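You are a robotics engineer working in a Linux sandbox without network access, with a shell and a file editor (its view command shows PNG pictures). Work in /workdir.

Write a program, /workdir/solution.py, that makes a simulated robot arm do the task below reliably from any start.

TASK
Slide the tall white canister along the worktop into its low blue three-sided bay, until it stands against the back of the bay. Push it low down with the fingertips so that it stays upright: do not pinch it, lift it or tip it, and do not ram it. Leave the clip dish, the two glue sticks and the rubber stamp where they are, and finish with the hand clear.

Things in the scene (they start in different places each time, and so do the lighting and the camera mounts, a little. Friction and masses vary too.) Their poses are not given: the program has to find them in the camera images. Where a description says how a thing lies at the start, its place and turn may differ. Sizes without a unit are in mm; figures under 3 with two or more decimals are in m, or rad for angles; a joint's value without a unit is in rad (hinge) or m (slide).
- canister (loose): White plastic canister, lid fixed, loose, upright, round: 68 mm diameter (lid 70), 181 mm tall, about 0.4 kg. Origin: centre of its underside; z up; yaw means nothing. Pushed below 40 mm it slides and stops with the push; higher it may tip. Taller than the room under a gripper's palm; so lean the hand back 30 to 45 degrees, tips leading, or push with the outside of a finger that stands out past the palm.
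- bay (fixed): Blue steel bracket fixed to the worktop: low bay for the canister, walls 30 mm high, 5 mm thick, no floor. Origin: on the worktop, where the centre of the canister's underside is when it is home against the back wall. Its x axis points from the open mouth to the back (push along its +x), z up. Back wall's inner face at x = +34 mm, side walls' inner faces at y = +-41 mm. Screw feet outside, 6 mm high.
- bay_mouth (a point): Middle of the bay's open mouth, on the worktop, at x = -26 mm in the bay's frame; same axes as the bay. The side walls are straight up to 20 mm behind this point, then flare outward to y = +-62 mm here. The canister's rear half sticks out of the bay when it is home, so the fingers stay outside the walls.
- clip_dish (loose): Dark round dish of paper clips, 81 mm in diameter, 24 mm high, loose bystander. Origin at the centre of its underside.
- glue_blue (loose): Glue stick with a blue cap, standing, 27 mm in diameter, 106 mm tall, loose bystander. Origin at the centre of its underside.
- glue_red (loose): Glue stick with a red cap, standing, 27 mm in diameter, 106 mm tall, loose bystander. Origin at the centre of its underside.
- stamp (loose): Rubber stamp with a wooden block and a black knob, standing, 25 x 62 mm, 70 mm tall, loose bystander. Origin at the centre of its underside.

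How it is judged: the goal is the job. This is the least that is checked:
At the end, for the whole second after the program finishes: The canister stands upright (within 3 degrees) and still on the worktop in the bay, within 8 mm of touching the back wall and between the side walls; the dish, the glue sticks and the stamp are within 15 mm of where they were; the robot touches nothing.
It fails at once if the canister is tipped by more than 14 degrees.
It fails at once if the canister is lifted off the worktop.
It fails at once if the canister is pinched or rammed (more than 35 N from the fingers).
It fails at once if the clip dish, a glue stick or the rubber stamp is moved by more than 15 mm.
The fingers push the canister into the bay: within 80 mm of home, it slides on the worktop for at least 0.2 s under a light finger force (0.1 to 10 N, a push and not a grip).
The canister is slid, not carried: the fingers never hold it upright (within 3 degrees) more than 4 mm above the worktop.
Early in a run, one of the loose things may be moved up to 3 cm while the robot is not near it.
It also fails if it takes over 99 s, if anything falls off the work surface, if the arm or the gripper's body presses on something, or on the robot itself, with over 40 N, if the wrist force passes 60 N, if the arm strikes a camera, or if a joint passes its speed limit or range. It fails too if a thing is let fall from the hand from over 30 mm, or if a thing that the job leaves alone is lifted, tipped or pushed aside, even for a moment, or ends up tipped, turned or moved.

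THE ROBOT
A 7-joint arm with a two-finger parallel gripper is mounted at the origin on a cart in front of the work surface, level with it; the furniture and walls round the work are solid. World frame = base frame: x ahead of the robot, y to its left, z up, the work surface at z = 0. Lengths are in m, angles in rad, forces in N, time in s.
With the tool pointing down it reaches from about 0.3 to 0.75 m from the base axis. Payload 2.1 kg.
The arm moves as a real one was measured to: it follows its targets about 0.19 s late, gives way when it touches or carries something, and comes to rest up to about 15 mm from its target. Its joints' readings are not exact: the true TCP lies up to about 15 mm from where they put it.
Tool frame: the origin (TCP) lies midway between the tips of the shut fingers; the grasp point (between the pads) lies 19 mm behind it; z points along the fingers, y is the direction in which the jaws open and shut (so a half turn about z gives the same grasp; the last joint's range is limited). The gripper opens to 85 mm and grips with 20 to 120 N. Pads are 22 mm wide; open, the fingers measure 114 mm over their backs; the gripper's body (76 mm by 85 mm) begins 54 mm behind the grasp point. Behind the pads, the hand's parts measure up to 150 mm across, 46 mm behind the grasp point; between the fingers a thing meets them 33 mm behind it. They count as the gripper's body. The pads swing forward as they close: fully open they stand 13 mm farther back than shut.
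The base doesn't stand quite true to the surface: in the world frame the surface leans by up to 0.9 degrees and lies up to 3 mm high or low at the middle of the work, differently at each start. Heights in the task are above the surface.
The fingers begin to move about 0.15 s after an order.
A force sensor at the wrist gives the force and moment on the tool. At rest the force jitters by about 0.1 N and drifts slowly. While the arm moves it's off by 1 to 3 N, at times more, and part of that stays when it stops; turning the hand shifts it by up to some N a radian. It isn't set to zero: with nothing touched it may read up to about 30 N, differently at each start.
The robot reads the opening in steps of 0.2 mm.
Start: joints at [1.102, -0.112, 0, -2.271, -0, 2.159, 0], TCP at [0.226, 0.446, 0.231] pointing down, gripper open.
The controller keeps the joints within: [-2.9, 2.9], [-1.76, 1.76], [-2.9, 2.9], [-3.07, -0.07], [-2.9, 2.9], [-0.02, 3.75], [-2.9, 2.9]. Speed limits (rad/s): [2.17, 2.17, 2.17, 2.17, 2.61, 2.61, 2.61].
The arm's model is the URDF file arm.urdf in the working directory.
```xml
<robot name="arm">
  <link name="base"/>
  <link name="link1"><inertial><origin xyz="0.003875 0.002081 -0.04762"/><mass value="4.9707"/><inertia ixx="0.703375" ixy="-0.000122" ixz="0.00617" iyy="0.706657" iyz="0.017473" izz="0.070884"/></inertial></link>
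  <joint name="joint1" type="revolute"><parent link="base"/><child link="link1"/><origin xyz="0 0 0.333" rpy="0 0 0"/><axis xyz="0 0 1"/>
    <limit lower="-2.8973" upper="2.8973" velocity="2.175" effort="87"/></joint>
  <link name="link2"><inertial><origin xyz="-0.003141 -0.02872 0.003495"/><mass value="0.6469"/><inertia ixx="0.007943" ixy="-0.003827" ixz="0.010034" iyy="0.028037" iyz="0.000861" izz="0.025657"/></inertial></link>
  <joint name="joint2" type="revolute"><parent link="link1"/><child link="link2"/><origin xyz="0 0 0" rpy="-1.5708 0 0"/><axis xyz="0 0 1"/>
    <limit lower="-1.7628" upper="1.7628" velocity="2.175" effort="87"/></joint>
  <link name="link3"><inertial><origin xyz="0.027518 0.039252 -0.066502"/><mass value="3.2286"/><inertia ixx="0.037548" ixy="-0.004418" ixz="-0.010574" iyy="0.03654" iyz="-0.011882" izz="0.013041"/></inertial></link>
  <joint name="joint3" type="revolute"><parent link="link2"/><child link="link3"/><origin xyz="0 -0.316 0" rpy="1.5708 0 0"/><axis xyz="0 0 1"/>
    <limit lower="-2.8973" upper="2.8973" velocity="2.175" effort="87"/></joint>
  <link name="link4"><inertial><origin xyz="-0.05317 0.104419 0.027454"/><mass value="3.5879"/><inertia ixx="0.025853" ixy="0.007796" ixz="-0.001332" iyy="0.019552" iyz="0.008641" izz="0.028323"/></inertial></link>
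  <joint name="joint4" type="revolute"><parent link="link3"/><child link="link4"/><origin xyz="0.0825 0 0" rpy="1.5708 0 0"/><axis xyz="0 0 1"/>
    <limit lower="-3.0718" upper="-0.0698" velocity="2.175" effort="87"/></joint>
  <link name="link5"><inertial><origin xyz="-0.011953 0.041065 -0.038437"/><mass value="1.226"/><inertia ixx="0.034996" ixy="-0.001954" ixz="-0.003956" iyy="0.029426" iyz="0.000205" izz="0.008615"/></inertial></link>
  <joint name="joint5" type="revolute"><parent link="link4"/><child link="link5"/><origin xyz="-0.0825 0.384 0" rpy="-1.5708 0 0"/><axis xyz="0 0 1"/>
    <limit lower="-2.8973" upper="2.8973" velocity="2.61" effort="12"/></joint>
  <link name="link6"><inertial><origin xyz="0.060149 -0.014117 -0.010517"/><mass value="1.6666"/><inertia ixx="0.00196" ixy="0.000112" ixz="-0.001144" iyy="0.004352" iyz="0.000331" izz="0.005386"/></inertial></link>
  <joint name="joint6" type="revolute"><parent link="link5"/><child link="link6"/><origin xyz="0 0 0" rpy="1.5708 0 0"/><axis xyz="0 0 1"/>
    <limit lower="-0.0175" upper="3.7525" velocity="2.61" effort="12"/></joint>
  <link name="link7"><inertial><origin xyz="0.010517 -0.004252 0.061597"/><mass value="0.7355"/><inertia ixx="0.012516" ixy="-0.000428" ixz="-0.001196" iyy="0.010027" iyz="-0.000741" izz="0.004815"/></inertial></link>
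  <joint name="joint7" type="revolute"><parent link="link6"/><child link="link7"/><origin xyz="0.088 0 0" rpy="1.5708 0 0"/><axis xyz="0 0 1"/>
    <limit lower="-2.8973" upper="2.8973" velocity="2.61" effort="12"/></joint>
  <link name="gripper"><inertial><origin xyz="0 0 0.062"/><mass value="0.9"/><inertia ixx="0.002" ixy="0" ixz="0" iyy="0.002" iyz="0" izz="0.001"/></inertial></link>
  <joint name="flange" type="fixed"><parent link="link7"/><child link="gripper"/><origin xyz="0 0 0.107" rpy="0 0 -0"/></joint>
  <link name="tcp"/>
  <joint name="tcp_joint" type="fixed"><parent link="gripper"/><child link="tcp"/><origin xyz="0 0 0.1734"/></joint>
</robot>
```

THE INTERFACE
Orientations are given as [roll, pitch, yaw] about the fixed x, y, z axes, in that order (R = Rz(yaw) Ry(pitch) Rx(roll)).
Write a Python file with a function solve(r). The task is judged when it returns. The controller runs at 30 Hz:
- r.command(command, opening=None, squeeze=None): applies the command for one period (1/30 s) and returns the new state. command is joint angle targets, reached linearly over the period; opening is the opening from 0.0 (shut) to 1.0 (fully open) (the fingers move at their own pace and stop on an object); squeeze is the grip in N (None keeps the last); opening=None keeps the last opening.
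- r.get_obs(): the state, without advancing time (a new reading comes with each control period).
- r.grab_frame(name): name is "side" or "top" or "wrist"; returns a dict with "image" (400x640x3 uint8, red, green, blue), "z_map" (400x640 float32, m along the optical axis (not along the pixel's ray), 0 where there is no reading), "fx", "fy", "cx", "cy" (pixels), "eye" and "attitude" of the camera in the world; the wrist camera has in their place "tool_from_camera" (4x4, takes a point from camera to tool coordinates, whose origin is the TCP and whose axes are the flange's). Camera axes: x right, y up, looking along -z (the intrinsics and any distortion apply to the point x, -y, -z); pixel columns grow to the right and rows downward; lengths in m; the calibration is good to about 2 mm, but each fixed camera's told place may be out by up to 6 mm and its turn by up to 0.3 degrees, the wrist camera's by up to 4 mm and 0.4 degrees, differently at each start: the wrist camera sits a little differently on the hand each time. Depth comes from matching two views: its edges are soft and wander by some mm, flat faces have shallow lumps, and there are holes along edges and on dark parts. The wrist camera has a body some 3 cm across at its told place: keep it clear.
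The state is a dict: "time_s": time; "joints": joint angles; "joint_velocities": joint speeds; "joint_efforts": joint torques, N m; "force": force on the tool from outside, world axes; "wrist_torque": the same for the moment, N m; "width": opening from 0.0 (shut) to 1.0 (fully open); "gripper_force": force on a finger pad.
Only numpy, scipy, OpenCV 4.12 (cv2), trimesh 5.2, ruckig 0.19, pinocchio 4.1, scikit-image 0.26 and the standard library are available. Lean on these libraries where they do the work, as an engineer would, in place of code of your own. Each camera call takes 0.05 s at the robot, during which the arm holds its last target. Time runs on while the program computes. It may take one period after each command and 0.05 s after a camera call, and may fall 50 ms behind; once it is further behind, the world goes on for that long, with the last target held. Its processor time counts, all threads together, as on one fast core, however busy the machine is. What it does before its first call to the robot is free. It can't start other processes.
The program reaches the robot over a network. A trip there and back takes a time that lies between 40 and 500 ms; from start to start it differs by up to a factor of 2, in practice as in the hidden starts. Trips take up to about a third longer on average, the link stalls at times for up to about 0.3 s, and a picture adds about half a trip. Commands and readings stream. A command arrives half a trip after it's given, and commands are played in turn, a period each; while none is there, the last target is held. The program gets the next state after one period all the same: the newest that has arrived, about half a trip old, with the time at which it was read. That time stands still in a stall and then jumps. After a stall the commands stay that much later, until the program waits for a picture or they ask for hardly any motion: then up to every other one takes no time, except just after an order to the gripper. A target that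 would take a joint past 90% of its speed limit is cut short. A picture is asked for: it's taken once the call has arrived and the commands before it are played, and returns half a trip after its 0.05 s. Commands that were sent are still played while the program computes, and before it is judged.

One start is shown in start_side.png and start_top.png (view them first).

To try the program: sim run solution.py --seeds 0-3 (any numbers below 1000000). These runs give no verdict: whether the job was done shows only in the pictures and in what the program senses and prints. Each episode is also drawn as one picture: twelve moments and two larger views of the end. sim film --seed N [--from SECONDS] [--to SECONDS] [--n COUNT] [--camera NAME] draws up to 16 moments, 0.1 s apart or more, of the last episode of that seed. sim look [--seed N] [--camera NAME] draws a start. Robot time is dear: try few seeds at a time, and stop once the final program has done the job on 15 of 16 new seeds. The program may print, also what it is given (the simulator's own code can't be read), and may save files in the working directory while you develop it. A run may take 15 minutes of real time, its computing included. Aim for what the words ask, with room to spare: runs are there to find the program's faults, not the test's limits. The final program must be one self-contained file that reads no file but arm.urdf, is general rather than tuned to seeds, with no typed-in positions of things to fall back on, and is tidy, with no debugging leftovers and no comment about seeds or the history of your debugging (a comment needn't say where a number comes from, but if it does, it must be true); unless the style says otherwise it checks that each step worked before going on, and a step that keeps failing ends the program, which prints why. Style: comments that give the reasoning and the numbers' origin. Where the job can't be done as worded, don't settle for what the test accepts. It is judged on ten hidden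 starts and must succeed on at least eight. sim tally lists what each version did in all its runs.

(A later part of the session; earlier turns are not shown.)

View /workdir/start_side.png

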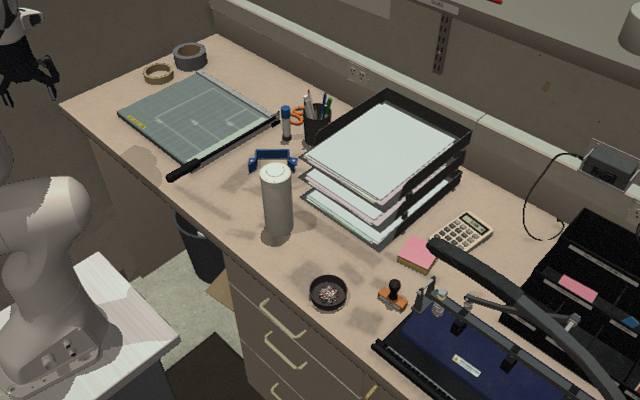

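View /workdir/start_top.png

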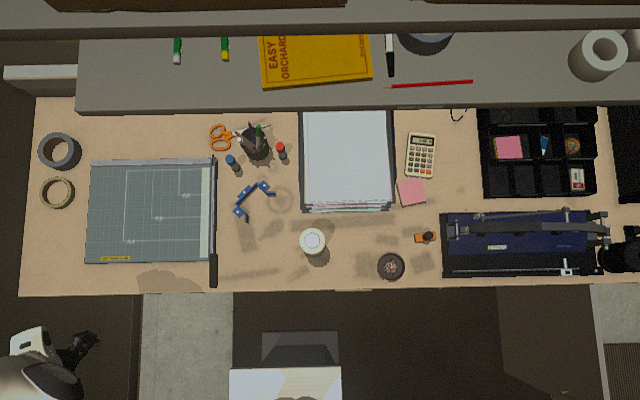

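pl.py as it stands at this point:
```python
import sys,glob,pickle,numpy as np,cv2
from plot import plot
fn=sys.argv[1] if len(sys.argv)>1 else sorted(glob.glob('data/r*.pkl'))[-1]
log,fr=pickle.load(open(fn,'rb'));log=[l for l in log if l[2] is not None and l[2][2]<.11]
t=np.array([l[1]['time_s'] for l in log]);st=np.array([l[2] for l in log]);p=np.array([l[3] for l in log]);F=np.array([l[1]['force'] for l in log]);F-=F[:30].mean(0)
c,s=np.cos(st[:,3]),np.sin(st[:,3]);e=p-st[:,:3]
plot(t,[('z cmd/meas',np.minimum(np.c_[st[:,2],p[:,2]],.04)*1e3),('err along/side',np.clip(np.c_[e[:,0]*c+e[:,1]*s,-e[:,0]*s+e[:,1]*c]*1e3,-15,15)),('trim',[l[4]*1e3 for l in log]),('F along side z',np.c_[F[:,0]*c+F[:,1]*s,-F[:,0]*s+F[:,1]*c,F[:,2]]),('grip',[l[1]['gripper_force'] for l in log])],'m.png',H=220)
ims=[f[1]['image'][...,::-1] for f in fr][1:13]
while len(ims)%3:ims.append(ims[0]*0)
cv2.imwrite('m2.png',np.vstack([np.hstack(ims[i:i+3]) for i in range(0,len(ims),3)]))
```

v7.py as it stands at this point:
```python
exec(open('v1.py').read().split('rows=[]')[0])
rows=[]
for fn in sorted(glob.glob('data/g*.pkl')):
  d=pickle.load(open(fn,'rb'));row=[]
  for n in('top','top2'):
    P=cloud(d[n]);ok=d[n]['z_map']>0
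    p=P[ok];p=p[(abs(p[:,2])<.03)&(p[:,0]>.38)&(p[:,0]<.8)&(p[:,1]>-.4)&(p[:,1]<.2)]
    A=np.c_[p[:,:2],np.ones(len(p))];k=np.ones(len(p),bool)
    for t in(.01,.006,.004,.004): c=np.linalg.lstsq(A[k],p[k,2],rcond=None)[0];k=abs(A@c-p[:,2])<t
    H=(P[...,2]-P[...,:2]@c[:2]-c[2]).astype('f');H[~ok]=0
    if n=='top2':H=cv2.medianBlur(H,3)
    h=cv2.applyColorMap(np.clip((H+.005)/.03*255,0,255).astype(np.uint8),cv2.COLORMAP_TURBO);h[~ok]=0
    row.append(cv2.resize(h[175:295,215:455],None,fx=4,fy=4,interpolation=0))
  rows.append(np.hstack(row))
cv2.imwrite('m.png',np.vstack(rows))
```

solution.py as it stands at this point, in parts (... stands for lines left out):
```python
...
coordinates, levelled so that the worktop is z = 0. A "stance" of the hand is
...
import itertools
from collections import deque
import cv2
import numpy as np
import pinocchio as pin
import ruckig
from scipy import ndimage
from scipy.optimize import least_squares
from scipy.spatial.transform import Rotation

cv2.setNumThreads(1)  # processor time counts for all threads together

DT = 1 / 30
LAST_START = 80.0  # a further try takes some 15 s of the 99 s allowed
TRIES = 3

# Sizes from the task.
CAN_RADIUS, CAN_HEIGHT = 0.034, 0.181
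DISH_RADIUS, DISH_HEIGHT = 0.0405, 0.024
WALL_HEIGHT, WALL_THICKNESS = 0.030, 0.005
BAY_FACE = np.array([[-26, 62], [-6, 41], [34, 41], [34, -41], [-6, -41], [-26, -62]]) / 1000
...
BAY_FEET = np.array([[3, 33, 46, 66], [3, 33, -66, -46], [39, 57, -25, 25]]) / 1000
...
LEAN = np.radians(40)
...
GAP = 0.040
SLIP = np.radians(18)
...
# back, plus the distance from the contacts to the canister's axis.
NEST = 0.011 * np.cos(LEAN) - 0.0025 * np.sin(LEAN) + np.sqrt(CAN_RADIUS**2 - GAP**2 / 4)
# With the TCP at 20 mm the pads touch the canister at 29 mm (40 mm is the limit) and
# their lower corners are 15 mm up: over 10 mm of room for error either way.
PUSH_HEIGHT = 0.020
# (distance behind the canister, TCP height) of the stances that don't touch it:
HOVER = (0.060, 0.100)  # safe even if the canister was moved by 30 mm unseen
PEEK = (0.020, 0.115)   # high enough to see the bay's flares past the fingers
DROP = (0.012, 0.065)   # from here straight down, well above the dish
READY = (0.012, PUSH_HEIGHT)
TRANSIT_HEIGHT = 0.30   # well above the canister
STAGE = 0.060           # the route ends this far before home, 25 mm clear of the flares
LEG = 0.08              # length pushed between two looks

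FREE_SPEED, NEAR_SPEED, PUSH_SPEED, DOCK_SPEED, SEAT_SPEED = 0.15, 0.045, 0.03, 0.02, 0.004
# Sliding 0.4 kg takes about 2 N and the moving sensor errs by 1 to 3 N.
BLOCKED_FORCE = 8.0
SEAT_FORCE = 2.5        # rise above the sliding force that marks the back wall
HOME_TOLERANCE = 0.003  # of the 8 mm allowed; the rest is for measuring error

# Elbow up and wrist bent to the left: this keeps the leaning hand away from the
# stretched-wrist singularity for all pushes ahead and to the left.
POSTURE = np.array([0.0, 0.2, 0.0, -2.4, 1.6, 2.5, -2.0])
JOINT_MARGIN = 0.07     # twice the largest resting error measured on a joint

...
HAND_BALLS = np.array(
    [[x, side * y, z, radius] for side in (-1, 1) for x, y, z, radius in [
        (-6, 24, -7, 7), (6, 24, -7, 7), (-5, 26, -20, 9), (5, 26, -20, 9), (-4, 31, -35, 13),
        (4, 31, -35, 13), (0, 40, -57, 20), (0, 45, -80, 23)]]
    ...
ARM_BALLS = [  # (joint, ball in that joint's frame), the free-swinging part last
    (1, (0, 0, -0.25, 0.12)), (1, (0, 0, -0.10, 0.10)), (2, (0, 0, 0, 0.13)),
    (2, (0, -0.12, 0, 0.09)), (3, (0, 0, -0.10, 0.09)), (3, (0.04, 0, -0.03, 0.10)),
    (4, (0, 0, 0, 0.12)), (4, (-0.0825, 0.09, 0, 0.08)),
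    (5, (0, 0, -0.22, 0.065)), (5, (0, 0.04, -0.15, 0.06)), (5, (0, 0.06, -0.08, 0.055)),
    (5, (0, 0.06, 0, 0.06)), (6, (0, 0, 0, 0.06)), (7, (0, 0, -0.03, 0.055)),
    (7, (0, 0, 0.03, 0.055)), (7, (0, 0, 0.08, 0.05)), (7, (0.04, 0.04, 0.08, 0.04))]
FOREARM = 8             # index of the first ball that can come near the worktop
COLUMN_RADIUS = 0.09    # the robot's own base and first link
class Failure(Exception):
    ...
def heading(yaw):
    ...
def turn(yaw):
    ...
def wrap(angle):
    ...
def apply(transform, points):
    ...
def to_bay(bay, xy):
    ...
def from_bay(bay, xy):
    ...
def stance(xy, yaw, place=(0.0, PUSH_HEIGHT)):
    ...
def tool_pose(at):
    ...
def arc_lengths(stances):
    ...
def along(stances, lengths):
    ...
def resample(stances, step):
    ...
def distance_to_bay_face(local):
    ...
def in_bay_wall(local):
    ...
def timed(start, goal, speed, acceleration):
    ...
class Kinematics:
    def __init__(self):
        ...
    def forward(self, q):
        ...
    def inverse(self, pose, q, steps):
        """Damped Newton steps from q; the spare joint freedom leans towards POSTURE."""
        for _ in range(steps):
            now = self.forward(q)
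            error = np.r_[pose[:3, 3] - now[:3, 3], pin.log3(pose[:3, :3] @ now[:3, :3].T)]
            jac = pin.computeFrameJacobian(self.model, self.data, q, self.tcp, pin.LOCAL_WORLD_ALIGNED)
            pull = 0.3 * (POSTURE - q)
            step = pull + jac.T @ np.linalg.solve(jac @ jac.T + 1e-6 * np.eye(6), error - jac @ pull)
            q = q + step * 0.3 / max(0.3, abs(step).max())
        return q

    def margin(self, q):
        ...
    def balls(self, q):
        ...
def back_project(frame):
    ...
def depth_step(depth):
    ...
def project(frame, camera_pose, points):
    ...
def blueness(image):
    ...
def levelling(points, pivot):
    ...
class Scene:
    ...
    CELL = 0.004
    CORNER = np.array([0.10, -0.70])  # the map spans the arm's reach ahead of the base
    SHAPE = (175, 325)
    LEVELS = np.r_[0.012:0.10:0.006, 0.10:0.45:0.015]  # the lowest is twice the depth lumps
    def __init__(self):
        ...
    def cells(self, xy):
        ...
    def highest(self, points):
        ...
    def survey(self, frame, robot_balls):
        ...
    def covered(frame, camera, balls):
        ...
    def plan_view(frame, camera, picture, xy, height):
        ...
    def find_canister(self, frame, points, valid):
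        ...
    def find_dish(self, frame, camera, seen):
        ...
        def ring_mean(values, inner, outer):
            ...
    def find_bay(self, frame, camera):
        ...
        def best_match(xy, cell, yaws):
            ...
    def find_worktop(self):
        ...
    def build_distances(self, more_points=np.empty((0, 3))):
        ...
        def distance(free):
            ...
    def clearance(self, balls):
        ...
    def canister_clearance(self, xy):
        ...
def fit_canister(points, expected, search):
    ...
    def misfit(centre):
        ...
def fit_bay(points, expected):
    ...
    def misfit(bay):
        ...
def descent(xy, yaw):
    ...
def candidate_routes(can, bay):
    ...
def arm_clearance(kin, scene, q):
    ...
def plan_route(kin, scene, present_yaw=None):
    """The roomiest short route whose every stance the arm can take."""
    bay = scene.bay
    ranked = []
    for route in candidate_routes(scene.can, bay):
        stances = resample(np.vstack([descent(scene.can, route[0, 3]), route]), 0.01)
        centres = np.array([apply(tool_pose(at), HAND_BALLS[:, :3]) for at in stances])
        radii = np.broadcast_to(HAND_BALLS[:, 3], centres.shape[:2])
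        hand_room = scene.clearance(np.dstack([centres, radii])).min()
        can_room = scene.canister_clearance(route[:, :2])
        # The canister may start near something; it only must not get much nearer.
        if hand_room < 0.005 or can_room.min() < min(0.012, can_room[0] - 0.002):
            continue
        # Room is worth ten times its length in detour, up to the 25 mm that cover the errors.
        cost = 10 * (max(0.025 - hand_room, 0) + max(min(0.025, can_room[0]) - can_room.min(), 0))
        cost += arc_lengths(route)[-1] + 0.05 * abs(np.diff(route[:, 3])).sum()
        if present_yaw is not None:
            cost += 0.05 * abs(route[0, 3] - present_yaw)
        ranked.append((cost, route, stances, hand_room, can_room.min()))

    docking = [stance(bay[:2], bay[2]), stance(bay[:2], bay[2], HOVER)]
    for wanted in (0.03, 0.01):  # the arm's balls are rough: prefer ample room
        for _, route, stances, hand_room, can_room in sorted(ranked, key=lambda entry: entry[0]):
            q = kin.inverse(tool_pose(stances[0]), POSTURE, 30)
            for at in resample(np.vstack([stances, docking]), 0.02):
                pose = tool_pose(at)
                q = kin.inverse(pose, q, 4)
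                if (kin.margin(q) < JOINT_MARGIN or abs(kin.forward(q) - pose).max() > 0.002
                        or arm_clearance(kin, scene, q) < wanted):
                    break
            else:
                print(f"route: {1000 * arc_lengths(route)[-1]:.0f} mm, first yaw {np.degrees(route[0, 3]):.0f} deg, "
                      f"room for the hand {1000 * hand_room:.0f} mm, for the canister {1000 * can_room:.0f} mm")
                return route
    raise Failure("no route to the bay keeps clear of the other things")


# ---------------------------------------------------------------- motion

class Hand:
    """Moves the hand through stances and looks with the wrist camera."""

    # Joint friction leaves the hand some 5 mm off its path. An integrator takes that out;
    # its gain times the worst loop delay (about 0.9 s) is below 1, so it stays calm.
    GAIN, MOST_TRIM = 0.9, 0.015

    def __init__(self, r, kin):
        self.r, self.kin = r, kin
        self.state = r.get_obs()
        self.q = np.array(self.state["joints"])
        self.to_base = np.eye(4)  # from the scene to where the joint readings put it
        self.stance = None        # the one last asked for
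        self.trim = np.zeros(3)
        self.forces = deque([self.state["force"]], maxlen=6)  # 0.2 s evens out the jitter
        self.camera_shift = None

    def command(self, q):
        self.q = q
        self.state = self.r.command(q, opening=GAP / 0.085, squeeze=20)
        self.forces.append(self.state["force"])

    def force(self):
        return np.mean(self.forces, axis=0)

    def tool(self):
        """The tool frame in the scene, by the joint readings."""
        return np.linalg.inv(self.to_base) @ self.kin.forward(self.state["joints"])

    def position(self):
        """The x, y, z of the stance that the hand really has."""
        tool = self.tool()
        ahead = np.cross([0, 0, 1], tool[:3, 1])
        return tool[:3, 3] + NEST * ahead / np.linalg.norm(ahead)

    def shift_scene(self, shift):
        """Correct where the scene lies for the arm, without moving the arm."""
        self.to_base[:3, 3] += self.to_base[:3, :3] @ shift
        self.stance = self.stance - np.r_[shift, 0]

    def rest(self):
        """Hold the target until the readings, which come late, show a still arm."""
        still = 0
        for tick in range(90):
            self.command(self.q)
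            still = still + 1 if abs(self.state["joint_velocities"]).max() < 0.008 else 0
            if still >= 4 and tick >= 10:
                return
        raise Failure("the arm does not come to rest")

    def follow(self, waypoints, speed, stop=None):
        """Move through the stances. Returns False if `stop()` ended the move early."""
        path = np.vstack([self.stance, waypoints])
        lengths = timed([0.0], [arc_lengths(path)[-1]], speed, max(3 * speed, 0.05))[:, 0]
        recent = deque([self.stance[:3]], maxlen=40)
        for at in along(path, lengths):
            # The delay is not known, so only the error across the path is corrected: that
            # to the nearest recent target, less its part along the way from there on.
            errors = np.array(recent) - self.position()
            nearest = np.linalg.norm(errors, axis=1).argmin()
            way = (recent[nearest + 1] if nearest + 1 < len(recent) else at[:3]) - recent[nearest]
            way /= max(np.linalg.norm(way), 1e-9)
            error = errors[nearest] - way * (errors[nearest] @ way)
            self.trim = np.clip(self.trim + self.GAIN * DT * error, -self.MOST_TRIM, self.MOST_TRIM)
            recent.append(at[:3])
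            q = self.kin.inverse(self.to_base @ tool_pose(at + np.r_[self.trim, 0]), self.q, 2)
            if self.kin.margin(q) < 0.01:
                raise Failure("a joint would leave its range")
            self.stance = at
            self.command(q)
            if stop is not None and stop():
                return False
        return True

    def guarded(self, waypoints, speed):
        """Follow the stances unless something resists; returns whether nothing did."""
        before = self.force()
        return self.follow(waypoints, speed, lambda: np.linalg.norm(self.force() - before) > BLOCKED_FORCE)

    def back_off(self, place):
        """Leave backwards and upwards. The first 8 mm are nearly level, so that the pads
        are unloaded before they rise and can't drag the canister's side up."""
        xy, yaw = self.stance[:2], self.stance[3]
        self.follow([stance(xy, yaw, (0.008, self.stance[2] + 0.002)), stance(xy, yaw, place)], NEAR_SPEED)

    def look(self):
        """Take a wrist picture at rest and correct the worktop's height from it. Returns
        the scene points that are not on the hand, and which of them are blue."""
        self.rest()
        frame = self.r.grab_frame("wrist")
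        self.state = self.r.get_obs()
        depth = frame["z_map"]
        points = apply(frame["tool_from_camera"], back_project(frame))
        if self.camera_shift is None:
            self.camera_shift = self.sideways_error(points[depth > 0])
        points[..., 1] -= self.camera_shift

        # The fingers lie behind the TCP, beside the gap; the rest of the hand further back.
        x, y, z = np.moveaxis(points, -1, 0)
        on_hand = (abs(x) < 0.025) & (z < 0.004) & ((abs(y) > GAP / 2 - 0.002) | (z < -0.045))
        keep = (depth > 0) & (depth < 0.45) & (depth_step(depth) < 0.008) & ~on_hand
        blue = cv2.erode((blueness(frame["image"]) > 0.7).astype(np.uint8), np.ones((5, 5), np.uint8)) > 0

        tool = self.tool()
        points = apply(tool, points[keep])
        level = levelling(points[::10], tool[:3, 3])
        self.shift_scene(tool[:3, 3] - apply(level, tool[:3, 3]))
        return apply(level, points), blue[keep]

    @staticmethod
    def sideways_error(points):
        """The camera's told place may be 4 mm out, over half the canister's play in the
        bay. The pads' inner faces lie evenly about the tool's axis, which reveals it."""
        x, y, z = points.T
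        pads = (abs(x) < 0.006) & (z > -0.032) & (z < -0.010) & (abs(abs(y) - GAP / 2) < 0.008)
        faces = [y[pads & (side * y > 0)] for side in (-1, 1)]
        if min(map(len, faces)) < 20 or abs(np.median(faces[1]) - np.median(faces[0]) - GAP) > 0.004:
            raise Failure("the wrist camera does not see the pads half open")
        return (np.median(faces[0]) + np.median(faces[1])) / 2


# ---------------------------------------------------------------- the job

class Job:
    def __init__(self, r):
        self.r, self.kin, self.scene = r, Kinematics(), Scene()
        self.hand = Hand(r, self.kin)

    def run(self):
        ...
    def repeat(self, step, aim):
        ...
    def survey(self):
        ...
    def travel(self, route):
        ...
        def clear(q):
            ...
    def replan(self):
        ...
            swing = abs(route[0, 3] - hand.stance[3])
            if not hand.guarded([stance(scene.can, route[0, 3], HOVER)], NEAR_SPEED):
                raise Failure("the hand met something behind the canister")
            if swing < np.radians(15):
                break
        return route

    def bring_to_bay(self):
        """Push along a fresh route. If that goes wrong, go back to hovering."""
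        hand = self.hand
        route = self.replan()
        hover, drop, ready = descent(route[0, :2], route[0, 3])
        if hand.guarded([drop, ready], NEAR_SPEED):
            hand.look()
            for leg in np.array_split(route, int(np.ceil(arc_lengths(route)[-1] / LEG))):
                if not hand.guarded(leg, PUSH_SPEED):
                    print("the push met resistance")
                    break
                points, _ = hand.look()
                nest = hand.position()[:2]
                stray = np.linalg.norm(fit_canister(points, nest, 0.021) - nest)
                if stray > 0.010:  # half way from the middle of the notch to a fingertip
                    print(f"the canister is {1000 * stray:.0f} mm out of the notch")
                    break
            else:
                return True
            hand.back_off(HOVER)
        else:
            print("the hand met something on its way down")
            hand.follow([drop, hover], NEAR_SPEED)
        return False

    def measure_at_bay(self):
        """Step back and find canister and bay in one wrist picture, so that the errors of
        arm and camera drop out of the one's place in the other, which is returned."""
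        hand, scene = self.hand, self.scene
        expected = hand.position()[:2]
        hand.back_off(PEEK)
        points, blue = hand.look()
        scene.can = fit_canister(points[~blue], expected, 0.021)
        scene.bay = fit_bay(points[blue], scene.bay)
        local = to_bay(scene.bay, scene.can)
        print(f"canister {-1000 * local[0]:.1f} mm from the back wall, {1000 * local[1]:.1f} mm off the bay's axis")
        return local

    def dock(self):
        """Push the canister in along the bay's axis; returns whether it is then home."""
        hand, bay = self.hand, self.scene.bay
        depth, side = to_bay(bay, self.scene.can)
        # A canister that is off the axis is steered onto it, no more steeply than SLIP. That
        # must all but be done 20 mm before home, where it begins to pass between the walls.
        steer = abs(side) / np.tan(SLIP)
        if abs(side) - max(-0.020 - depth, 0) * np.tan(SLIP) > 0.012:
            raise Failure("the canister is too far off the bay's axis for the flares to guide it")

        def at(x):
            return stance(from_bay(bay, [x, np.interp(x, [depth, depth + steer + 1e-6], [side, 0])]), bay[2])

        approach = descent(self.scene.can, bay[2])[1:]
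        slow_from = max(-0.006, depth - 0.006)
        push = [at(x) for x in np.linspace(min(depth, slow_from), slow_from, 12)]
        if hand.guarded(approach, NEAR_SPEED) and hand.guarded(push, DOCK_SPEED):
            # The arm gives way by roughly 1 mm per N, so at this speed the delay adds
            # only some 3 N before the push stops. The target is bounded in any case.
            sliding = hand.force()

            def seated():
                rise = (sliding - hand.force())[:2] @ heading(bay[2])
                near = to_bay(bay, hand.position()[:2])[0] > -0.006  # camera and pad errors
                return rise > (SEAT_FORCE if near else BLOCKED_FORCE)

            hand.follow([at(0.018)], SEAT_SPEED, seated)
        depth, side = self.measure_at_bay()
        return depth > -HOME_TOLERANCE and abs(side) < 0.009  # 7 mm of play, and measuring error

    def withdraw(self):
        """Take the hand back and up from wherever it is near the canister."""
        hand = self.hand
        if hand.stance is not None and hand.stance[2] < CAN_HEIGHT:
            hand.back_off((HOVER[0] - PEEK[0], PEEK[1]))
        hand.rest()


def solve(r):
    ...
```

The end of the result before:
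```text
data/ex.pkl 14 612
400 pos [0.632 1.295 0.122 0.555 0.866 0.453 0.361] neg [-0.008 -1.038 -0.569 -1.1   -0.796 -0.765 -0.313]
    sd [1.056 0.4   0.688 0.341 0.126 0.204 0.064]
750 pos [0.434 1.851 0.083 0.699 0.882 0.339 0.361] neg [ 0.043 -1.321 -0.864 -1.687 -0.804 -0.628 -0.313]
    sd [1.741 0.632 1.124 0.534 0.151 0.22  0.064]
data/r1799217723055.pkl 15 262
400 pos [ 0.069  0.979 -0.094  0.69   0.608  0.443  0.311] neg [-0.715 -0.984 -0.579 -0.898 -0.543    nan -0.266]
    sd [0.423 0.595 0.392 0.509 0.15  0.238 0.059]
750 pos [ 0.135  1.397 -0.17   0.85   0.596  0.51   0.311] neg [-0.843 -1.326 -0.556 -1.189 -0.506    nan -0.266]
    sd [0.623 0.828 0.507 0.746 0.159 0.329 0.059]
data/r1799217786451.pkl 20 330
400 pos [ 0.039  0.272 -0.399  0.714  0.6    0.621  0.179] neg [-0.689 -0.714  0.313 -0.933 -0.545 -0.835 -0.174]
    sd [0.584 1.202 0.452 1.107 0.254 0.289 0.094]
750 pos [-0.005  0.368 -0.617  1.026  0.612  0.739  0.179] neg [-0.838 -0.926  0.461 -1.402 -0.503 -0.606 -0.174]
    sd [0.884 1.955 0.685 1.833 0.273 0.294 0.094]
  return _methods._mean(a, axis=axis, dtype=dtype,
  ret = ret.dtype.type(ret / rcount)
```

```bash
cd /workdir; python3 - <<'E'
exec(open('ed.py').read())
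rep('''PEEK = (0.020, 0.115)   # high enough to see the bay's flares past the fingers
DROP = (0.012, 0.065)   # from here straight down, well above the dish
READY = (0.012, PUSH_HEIGHT)''','''PEEK = (0.035, 0.115)   # high enough to see the bay's flares past the fingers
DROP = (0.014, 0.065)   # from here straight down; well above the dish
READY = (0.014, PUSH_HEIGHT)
RELEASE = 0.018         # a rising hand strays up to some 10 mm forward, so it first gets this far back''')
rep('''FREE_SPEED, NEAR_SPEED, PUSH_SPEED, DOCK_SPEED, SEAT_SPEED = 0.15, 0.045, 0.03, 0.02, 0.004''','''# Near the worktop the hand goes slowly, so that the integrator keeps up with the friction.
FREE_SPEED, NEAR_SPEED, LOW_SPEED, SEAT_SPEED = 0.15, 0.05, 0.019, 0.004''')
a=s.index('    def back_off');b=s.index('    def look')
s=s[:a]+'''    def descend(self, xy, yaw):
        """Come down behind the canister; if anything resists, go up again and return False."""
        hover, drop, ready = descent(xy, yaw)
        if self.guarded([drop], NEAR_SPEED) and self.guarded([ready], LOW_SPEED):
            self.look()
            return True
        print("the hand met something on its way down")
        self.follow([hover], NEAR_SPEED)
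        return False

    def back_off(self, place):
        """Leave the canister and go to `place` behind it. Pads that rise while they still
        touch would lever it over, and joint friction holds the hand there well after its
        target has left. So it goes back level until the readings show that it is free."""
        self.rest()
        xy, yaw = self.position()[:2], self.stance[3]

        def free():
            return (xy - self.position()[:2]) @ heading(yaw) > RELEASE

        # The 6 mm of climb make up for the hand's sinking as the joints reverse.
        self.follow([stance(xy, yaw, (RELEASE + 0.025, PUSH_HEIGHT + 0.006))], LOW_SPEED, free)
        if not free():
            self.rest()
        if not free():
            raise Failure("the hand does not come away from the canister")
        self.follow([stance(xy, yaw, place)], NEAR_SPEED)

'''+s[b:]
rep('''        if self.camera_shift is None:
            self.camera_shift = self.sideways_error(points[depth > 0])
        points[..., 1] -= self.camera_shift
''','''        if self.camera_error is None:
            self.camera_error = self.measure_camera_error(points[depth > 0])
        points -= self.camera_error
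''')
rep("self.camera_shift = None","self.camera_error = None")
a=s.index('    def sideways_error');b=s.index('# ---------------------------------------------------------------- the job')
s=s[:a]+'''    def measure_camera_error(points):
        """The camera's told place may be 4 mm out, over half the canister's play in the bay.
        The pads reveal it: their inner faces are at y = +-GAP / 2, their near edges at x = -11 mm."""
        x, y, z = points.T
        pads = (abs(x) < 0.02) & (z > -0.032) & (z < -0.010) & (abs(abs(y) - GAP / 2) < 0.012)
        left, right = pads & (y < 0), pads & (y > 0)
        if min(left.sum(), right.sum()) > 50:
            faces = np.percentile(y[left], 90), np.percentile(y[right], 10)
            if abs(faces[1] - faces[0] - GAP) < 0.004:
                return np.array([np.percentile(x[pads], 10) + 0.011, np.mean(faces), 0])
        raise Failure("the wrist camera does not see the pads half open")


'''+s[b:]
a=s.index('    def bring_to_bay');b=s.index('    def measure_at_bay')
s=s[:a]+'''    def bring_to_bay(self):
        """Push along a fresh route. If that goes wrong, go back to hovering."""
        hand = self.hand
        route = self.replan()
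        if not hand.descend(route[0, :2], route[0, 3]):
            return False
        for leg in np.array_split(route, int(np.ceil(arc_lengths(route)[-1] / LEG))):
            if not hand.guarded(leg, LOW_SPEED):
                print("the push met resistance")
                break
            points, _ = hand.look()
            nest = hand.position()[:2]
            stray = np.linalg.norm(fit_canister(points, nest, 0.021) - nest)
            if stray > 0.010:  # half way from the middle of the notch to a fingertip
                print(f"the canister is {1000 * stray:.0f} mm out of the notch")
                break
        else:
            return True
        self.scene.can = hand.position()[:2]
        hand.back_off(HOVER)
        return False

'''+s[b:]
rep('''        approach = descent(self.scene.can, bay[2])[1:]
''','''        if not hand.descend(self.scene.can, bay[2]):
            return False
''')
rep("hand.guarded(approach, NEAR_SPEED) and hand.guarded(push, DOCK_SPEED)","hand.guarded(push, LOW_SPEED)")
rep('''        if hand.stance is not None and hand.stance[2] < CAN_HEIGHT:
            hand.back_off((HOVER[0] - PEEK[0], PEEK[1]))
''','''        if hand.stance is not None and hand.stance[2] < DROP[1]:
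            hand.back_off(HOVER)
        elif hand.stance is not None and hand.stance[2] < CAN_HEIGHT:
            hand.follow([stance(hand.stance[:2], hand.stance[3], (HOVER[0] - PEEK[0], PEEK[1]))], NEAR_SPEED)
''')
save()
w=open('wrap.txt').read().replace("round(h.camera_shift*1e3,1)","(h.camera_error*1e3).round(1)");open('wrap.txt','w').write(w)
E
cat solution.py wrap.txt > dev.py; sim run dev.py --seeds 8,10; python3 pl.py
```

View /workdir/m.png

```text
seed 8: ran (61.73 s, 0.8 s of it while the program computed)
  peaks (forces smoothed over 0.04 s; joint_speed as a share of its limit): {'wrist_N': 5.23, 'joint_speed': 0.41}
  printed:
    [0.6]   can True [ 0.4959 -0.1034] dish [ 0.436 -0.328] bay [0.556 0.085 0.75 ]
    [0.8] route: 165 mm, first yaw 76 deg, room for the hand 37 mm, for the canister 34 mm
    [8.6]   can True [ 0.5116 -0.1004] dish [ 0.436 -0.328] bay [0.556 0.085 0.75 ]
    [8.6]   fit-exp (hand frame) [-8.9 -5.7] z 104.8 base [0.  0.  2.9] cam [0.9 2.7 0. ]
    [8.8] route: 170 mm, first yaw 82 deg, room for the hand 26 mm, for the canister 34 mm
    [20.4]   fit-exp (hand frame) [-1.4 -0.3] z 19.1 base [  3.3 -10.    2.8] cam [0.9 2.7 0. ]
    [25.2]   fit-exp (hand frame) [-1.5 -0.1] z 20.6 base [  3.3 -10.    2.9] cam [0.9 2.7 0. ]
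    [30.7]   fit-exp (hand frame) [-1.5 -0.2] z 19.6 base [  3.3 -10.    3.5] cam [0.9 2.7 0. ]
    [36.6]   fit-exp (hand frame) [-1.1 -1. ] z 115.8 base [  3.3 -10.    4.4] cam [0.9 2.7 0. ]
    [36.7] canister 68.3 mm from the back wall, -4.4 mm off the bay's axis
    [58.4]   fit-exp (hand frame) [-1.6 -0.6] z 113.7 base [  3.3 -10.    4.8] cam [0.9 2.7 0. ]
    [58.4] canister -1.9 mm from the back wall, 0.4 mm off the bay's axis
    [60.1] done: the canister stands against the back of the bay
    [60.1] bay [0.55914928 0.08918844 0.74374188]
    [60.1] data/r1799217930691.pkl
seed 10: ran (68.46 s, 1.11 s of it while the program computed)
  peaks (forces smoothed over 0.04 s; joint_speed as a share of its limit): {'wrist_N': 5.64, 'joint_speed': 0.38}
  printed:
    [0.5]   can True [ 0.4547 -0.1885] dish [ 0.492 -0.304] bay [0.602 0.058 0.463]
    [0.7] route: 257 mm, first yaw 49 deg, room for the hand 26 mm, for the canister 32 mm
    [7.9]   can True [ 0.4619 -0.2081] dish [ 0.492 -0.304] bay [0.602 0.058 0.463]
    [7.9]   fit-exp (hand frame) [-10.5  -9.5] z 101.8 base [ 0.1 -0.1  9.3] cam [2.1 3.7 0. ]
    [8.1] route: 298 mm, first yaw 32 deg, room for the hand 20 mm, for the canister 25 mm
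    [11.0]   can True [ 0.4629 -0.2091] dish [ 0.492 -0.304] bay [0.602 0.058 0.463]
    [11.0]   fit-exp (hand frame) [-0.1  1.2] z 95.9 base [  0.4 -14.3   9.6] cam [2.1 3.7 0. ]
    [11.2] route: 313 mm, first yaw 27 deg, room for the hand 24 mm, for the canister 26 mm
    [24.0]   fit-exp (hand frame) [ 0.1 -0.3] z 19.7 base [ -0.4 -13.3   9.3] cam [2.1 3.7 0. ]
    [29.5]   fit-exp (hand frame) [ 0.2 -0.3] z 19.9 base [ -0.4 -13.3   8.7] cam [2.1 3.7 0. ]
    [34.6]   fit-exp (hand frame) [ 0.1 -0.3] z 18.1 base [ -0.4 -13.3   8.4] cam [2.1 3.7 0. ]
    [40.4]   fit-exp (hand frame) [ 0.3 -0.2] z 19.2 base [ -0.4 -13.3   9. ] cam [2.1 3.7 0. ]
    [45.9]   fit-exp (hand frame) [ 0.9 -0.3] z 115.8 base [ -0.4 -13.3   9.9] cam [2.1 3.7 0. ]
    [45.9] canister 64.9 mm from the back wall, 1.2 mm off the bay's axis
    [65.2]   fit-exp (hand frame) [ 0.  -0.2] z 112.0 base [ -0.4 -13.3  10.2] cam [2.1 3.7 0. ]
    [65.2] canister -1.7 mm from the back wall, 0.0 mm off the bay's axis
    [66.9] done: the canister stands against the back of the bay
    [66.9] bay [0.60883109 0.06120768 0.4549523 ]
    [66.9] data/r1799217936350.pkl
seed 8 drawn, picture: /workdir/pics/film_10_8.png
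seed 10 drawn, picture: /workdir/pics/film_10_10.png
2 run
```

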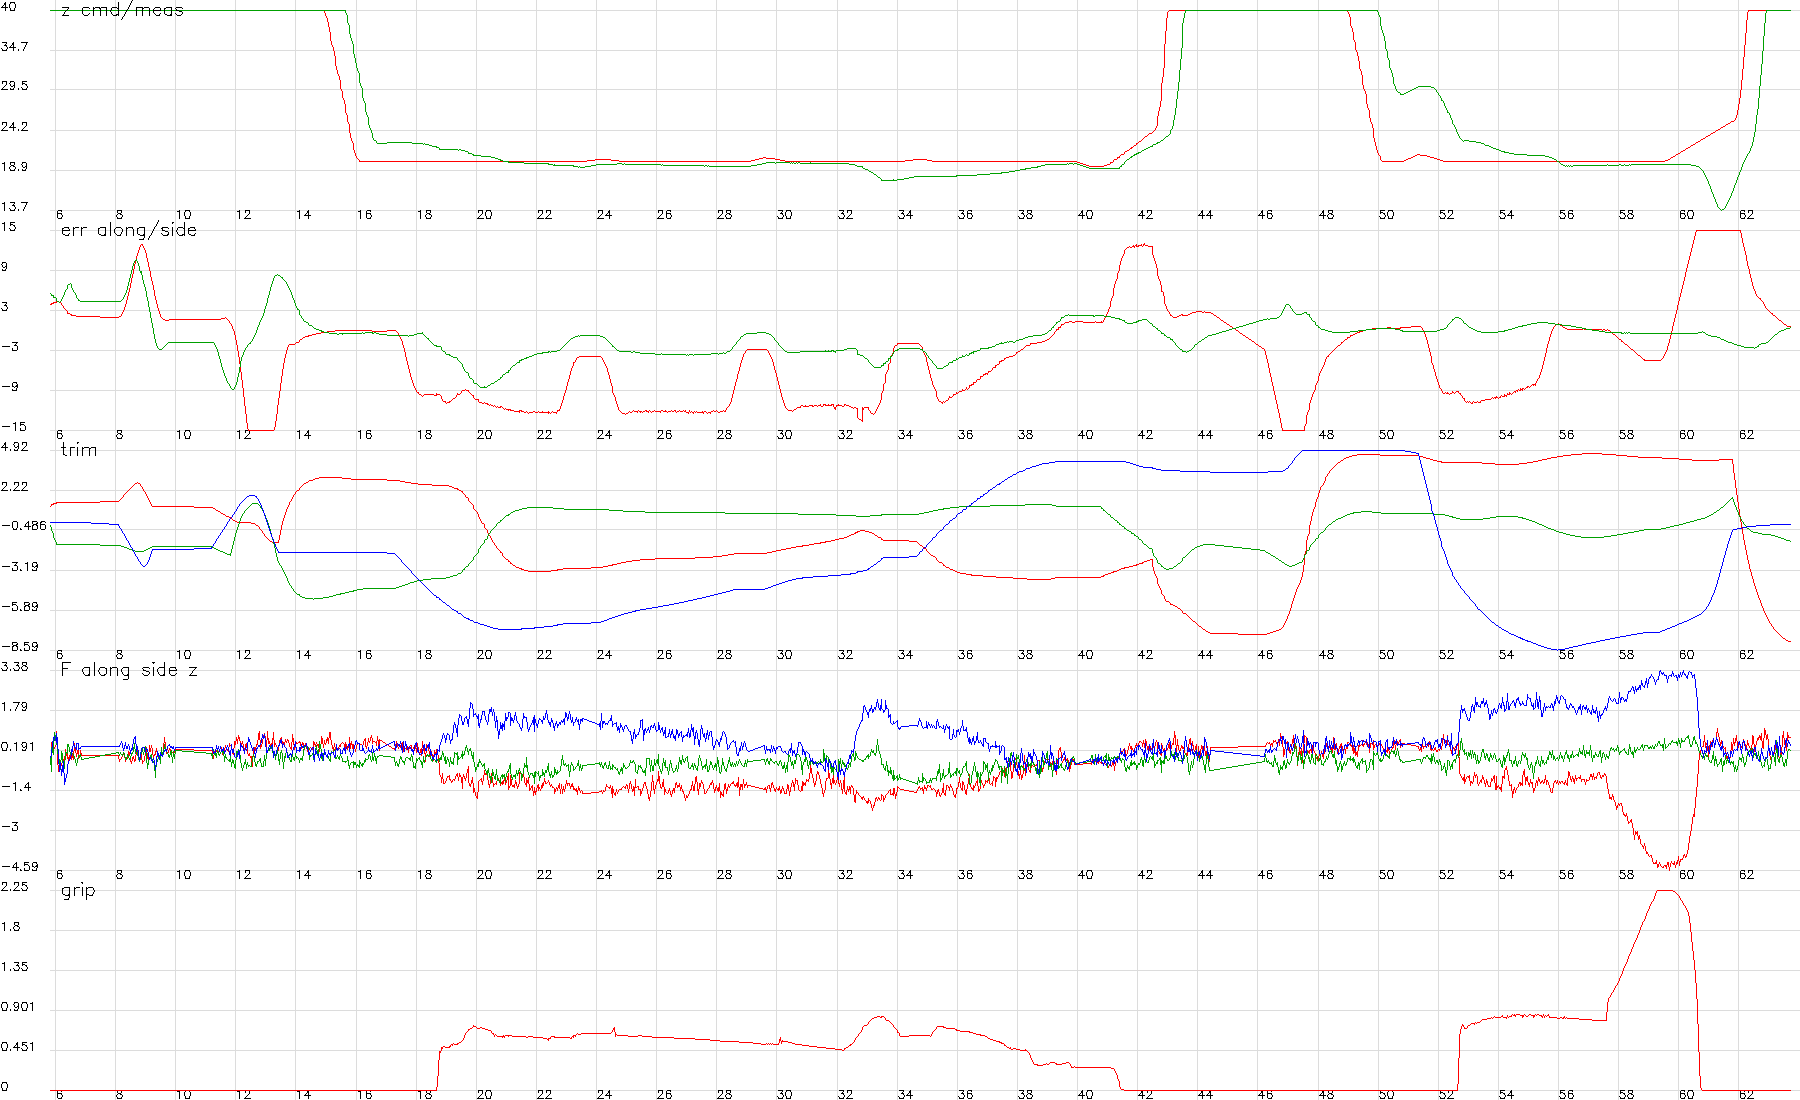

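```bash
cd /workdir; python3 - <<'E'
exec(open('ed.py').read())
rep('''            self.look()
            return True
''','''            self.look()
            # The integrator leaves errors along the way alone, so the hand ends up high.
            self.trim[2] += PUSH_HEIGHT - self.position()[2]
            self.follow([ready], LOW_SPEED)
            self.rest()
            return True
''')
rep('''        lengths = timed([0.0], [arc_lengths(path)[-1]], speed, max(3 * speed, 0.05))[:, 0]
''','''        total = max(arc_lengths(path)[-1], 1e-4)  # a move on the spot still sends its target
        lengths = timed([0.0], [total], speed, max(3 * speed, 0.05))[:, 0]
''')
rep("LAST_START = 80.0  # a further try takes some 15 s of the 99 s allowed","LAST_START = 77.0  # docking takes some 20 s of the 99 s allowed")
rep("LEG = 0.08  ","LEG = 0.10  ")
rep("HOME_TOLERANCE = 0.003  # of the 8 mm allowed; the rest is for measuring error","HOME_TOLERANCE = 0.002  # of the 8 mm allowed; the wrist camera can be 2 mm out")
save()
E
cat > t6.py <<'E'
import pickle,glob,numpy as np,solution as S,io,contextlib,re
k=S.Kinematics();d=pickle.load(open(sorted(glob.glob('data/g*.pkl'))[0],'rb'));s=S.Scene();s.survey(d['top'],k.balls(d['obs']['joints']))
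H=s.heights.copy();x,y=s.xy[...,0],s.xy[...,1]
H[(x>.39)&(x<.57)&(y>-.44)&(y<.17)]=0;H[(x>.39)&(x<.69)&(y>-.02)&(y<.17)]=0
g=np.random.default_rng(0);res=[]
for i in range(250):
    while 1:
        can=np.array([g.uniform(.44,.5),g.uniform(-.19,-.02)]);a=g.uniform(0,7);can+=g.uniform(.01,.03)*S.heading(a)
        dish=np.array([g.uniform(.42,.5),g.uniform(-.35,-.28)]);st=np.array([g.uniform(.48,.54),g.uniform(-.41,-.36)])
        if np.linalg.norm(can-dish)>.08 and np.linalg.norm(st-dish)>.075:break
    s.can,s.dish=can,dish;s.bay=np.array([g.uniform(.55,.63),g.uniform(.05,.11),np.radians(g.uniform(18,50))])
    s.heights=H.copy();r=np.linalg.norm(s.xy-st,axis=-1);s.heights[r<.03]=.025;s.heights[r<.014]=.07
    s.build_distances();o=io.StringIO()
    try:
        with contextlib.redirect_stdout(o):S.plan_route(k,s)
        v=[int(a) for a in re.findall(r'-?\d+',o.getvalue())];res.append(v)
        if v[2]<12 or v[3]<12:print('tight',can.round(3),dish.round(3),s.bay.round(2),v,'gap',round(np.linalg.norm(can-dish)-.0745,3))
    except S.Failure:print('FAIL',can.round(3),dish.round(3),s.bay.round(2),'gap',round(np.linalg.norm(can-dish)-.0745,3))
print(len(res),np.percentile(res,[0,5,50,95,100],axis=0))
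E
python3 t6.py
```

View /workdir/pics/film_10_10.png

```text
tight [ 0.511 -0.186] [ 0.446 -0.28 ] [0.58 0.1  0.36] [331, 58, 9, 33] gap 0.04
tight [ 0.464 -0.176] [ 0.428 -0.282] [0.6  0.05 0.78] [221, 67, 10, 33] gap 0.038
FAIL [ 0.449 -0.115] [ 0.456 -0.284] [0.57 0.1  0.32] gap 0.095
FAIL [ 0.482 -0.071] [ 0.472 -0.318] [0.57 0.11 0.36] gap 0.172
FAIL [ 0.507 -0.129] [ 0.447 -0.285] [0.55 0.09 0.37] gap 0.093
tight [ 0.442 -0.197] [ 0.446 -0.286] [0.62 0.08 0.63] [342, 22, 5, 17] gap 0.015
FAIL [ 0.482 -0.205] [ 0.441 -0.283] [0.55 0.07 0.49] gap 0.014
tight [ 0.485 -0.18 ] [ 0.457 -0.287] [0.56 0.09 0.62] [266, 74, 9, 33] gap 0.035
FAIL [ 0.45  -0.083] [ 0.431 -0.294] [0.55 0.11 0.34] gap 0.138
FAIL [ 0.471 -0.087] [ 0.428 -0.302] [0.57 0.08 0.32] gap 0.144
tight [ 0.484 -0.173] [ 0.459 -0.286] [0.56 0.06 0.74] [204, 73, 9, 34] gap 0.041
tight [ 0.476 -0.124] [ 0.426 -0.293] [0.63 0.06 0.84] [179, 53, 8, 20] gap 0.102
FAIL [ 0.487 -0.019] [ 0.454 -0.292] [0.56 0.07 0.32] gap 0.201
tight [ 0.458 -0.179] [ 0.441 -0.29 ] [0.59 0.07 0.71] [240, 40, 8, 34] gap 0.038
243 [[ 75.  -29.    5.   17. ]
 [109.1  37.   15.   26. ]
 [184.   49.   41.   33. ]
 [277.   75.9  69.   34. ]
 [348.   92.   72.   35. ]]
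```

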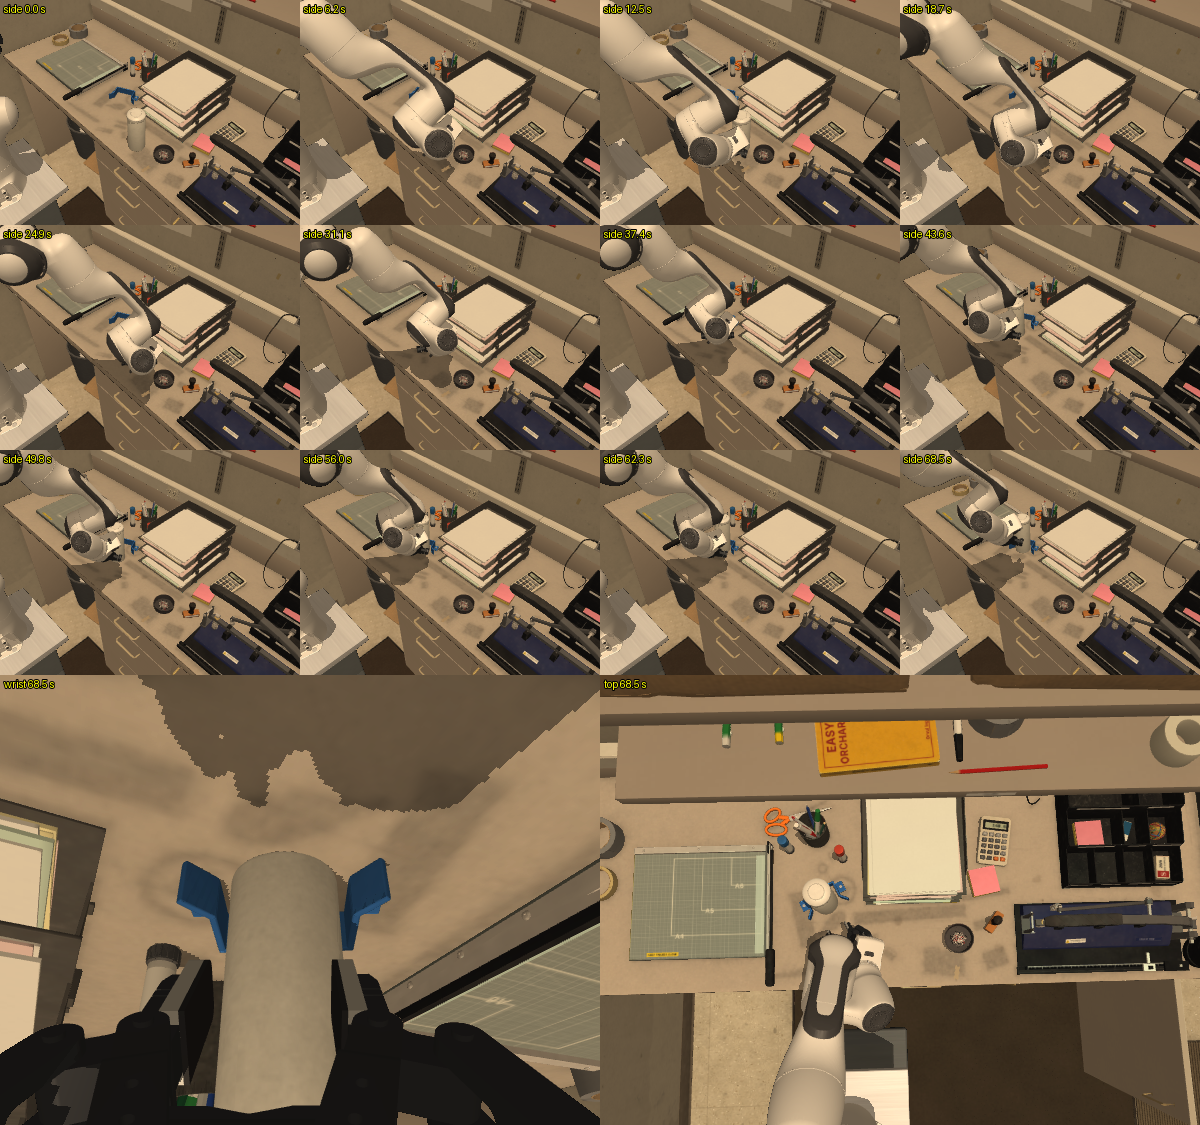

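```bash
cd /workdir; python3 - <<'E'
exec(open('ed.py').read())
rep('''        """Damped Newton steps from q; the spare joint freedom leans towards POSTURE."""
''','''        """Damped Newton steps from q. The spare joint freedom leans towards POSTURE and,
        much harder, away from any limit nearer than 0.3 rad (the last joint's, mostly)."""
        low, high = self.model.lowerPositionLimit + 0.3, self.model.upperPositionLimit - 0.3
''')
rep("pull = 0.3 * (POSTURE - q)","pull = 0.3 * (POSTURE - q) + 3.0 * (q.clip(low, high) - q)")
save()
E
sed -i 's/if v\[2\]<12 or v\[3\]<12:/if v[2]<12 or v[3]<12 or v[1]<10:/' t6.py; python3 t6.py
cat > t7.py <<'E'
import solution as S,numpy as np
np.set_printoptions(linewidth=200,suppress=True,precision=2)
k=S.Kinematics()
for c in((.49,.08),(.5,.05),(.55,.1),(.44,-.05),(.45,-.2)):
  for y in(10,18,25,35,60,90):
    T=S.tool_pose(S.stance(np.array(c),np.radians(y)));q=k.inverse(T,S.POSTURE,40);q2=k.inverse(T,q,1);b=k.balls(q)[S.FOREARM:len(S.ARM_BALLS)]
    print(c,y,q,round(k.margin(q),2),abs(q2-q).max().round(4),(np.hypot(b[:,0],b[:,1])-b[:,3]-.09).min().round(3))
E
python3 t7.py
```

```text
tight [ 0.463 -0.016] [ 0.427 -0.292] [0.62 0.05 0.5 ] [163, -11, 52, 33] gap 0.203
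tight [ 0.46  -0.016] [ 0.468 -0.291] [0.62 0.05 0.77] [168, -18, 19, 25] gap 0.2
tight [ 0.511 -0.186] [ 0.446 -0.28 ] [0.58 0.1  0.36] [331, 58, 9, 33] gap 0.04
tight [ 0.464 -0.176] [ 0.428 -0.282] [0.6  0.05 0.78] [221, 67, 10, 33] gap 0.038
tight [ 0.433 -0.008] [ 0.456 -0.295] [0.61 0.07 0.82] [206, -19, 20, 35] gap 0.213
tight [ 0.442 -0.197] [ 0.446 -0.286] [0.62 0.08 0.63] [342, 22, 5, 17] gap 0.015
FAIL [ 0.482 -0.205] [ 0.441 -0.283] [0.55 0.07 0.49] gap 0.014
tight [ 0.485 -0.18 ] [ 0.457 -0.287] [0.56 0.09 0.62] [266, 74, 9, 33] gap 0.035
tight [ 0.484 -0.173] [ 0.459 -0.286] [0.56 0.06 0.74] [204, 73, 9, 34] gap 0.041
tight [ 0.476 -0.124] [ 0.426 -0.293] [0.63 0.06 0.84] [179, 53, 8, 20] gap 0.102
tight [ 0.458 -0.179] [ 0.441 -0.29 ] [0.59 0.07 0.71] [240, 40, 8, 34] gap 0.038
249 [[ 75.  -19.    5.   17. ]
 [109.4  36.4  15.   26. ]
 [187.   49.   41.   33. ]
 [277.   76.   69.   34. ]
 [348.   92.   72.   35. ]]
(0.49, 0.08) 10 [ 1.28  0.38 -0.96 -2.63  2.83  2.72 -2.52] 0.06 0.0001 0.118
(0.49, 0.08) 18 [ 0.81  0.24 -0.61 -2.63  2.72  2.72 -2.74] 0.16 0.0 0.119
(0.49, 0.08) 25 [ 0.49  0.21 -0.35 -2.62  2.54  2.7  -2.76] 0.13 0.0 0.118
(0.49, 0.08) 35 [ 0.24  0.21 -0.17 -2.62  2.25  2.66 -2.71] 0.18 0.0 0.121
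(0.49, 0.08) 60 [-0.04  0.27 -0.05 -2.52  1.57  2.51 -2.58] 0.31 0.0 0.142
(0.49, 0.08) 90 [-0.08  0.42 -0.1  -2.26  1.    2.23 -2.56] 0.34 0.0 0.195
(0.5, 0.05) 10 [ 0.98  0.31 -0.79 -2.61  2.79  2.73 -2.65] 0.1 0.0 0.125
(0.5, 0.05) 18 [ 0.57  0.23 -0.47 -2.61  2.62  2.71 -2.75] 0.15 0.0 0.122
(0.5, 0.05) 25 [ 0.35  0.22 -0.3  -2.61  2.43  2.69 -2.73] 0.17 0.0 0.123
(0.5, 0.05) 35 [ 0.13  0.23 -0.15 -2.59  2.14  2.65 -2.68] 0.22 0.0 0.126
(0.5, 0.05) 60 [-0.09  0.29 -0.08 -2.48  1.48  2.47 -2.56] 0.34 0.0 0.151
(0.5, 0.05) 90 [-0.12  0.45 -0.12 -2.2   0.95  2.19 -2.56] 0.33 0.0 0.206
(0.55, 0.1) 10 [ 1.12  0.48 -0.8  -2.43  2.75  2.8  -2.4 ] 0.14 0.0 0.169
(0.55, 0.1) 18 [ 0.7   0.35 -0.47 -2.43  2.67  2.79 -2.64] 0.23 0.0 0.162
(0.55, 0.1) 25 [ 0.46  0.33 -0.28 -2.44  2.49  2.77 -2.65] 0.24 0.0 0.16
(0.55, 0.1) 35 [ 0.21  0.32 -0.1  -2.43  2.2   2.73 -2.61] 0.29 0.0 0.161
(0.55, 0.1) 60 [-0.01  0.37 -0.02 -2.36  1.52  2.53 -2.47] 0.43 0.0 0.178
(0.55, 0.1) 90 [-0.05  0.53 -0.09 -2.07  0.98  2.2  -2.46] 0.44 0.0 0.23
(0.44, -0.05) 10 [ 0.22  0.11 -0.4  -2.78  2.57  2.66 -2.86] 0.03 0.0 0.081
(0.44, -0.05) 18 [ 0.07  0.12 -0.31 -2.77  2.32  2.63 -2.81] 0.09 0.0 0.084
(0.44, -0.05) 25 [-0.02  0.13 -0.26 -2.75  2.12  2.59 -2.76] 0.14 0.0 0.088
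(0.44, -0.05) 35 [-0.13  0.15 -0.22 -2.72  1.84  2.53 -2.71] 0.19 0.0 0.098
(0.44, -0.05) 60 [-0.26  0.26 -0.2  -2.55  1.28  2.35 -2.65] 0.25 0.0 0.136
(0.44, -0.05) 90 [-0.33  0.41 -0.15 -2.26  0.81  2.12 -2.68] 0.22 0.0 0.195
(0.45, -0.2) 10 [-0.21  0.23 -0.36 -2.62  2.01  2.57 -2.64] 0.26 0.0 0.122
(0.45, -0.2) 18 [-0.29  0.25 -0.33 -2.59  1.81  2.51 -2.61] 0.29 0.0 0.129
(0.45, -0.2) 25 [-0.34  0.27 -0.33 -2.55  1.64  2.45 -2.59] 0.31 0.0 0.138
(0.45, -0.2) 35 [-0.38  0.31 -0.33 -2.47  1.43  2.36 -2.58] 0.32 0.0 0.153
(0.45, -0.2) 60 [-0.45  0.45 -0.32 -2.23  1.03  2.13 -2.62] 0.28 0.0 0.201
(0.45, -0.2) 90 [-0.55  0.62 -0.18 -1.89  0.65  1.9  -2.7 ] 0.19 0.0 0.258
```

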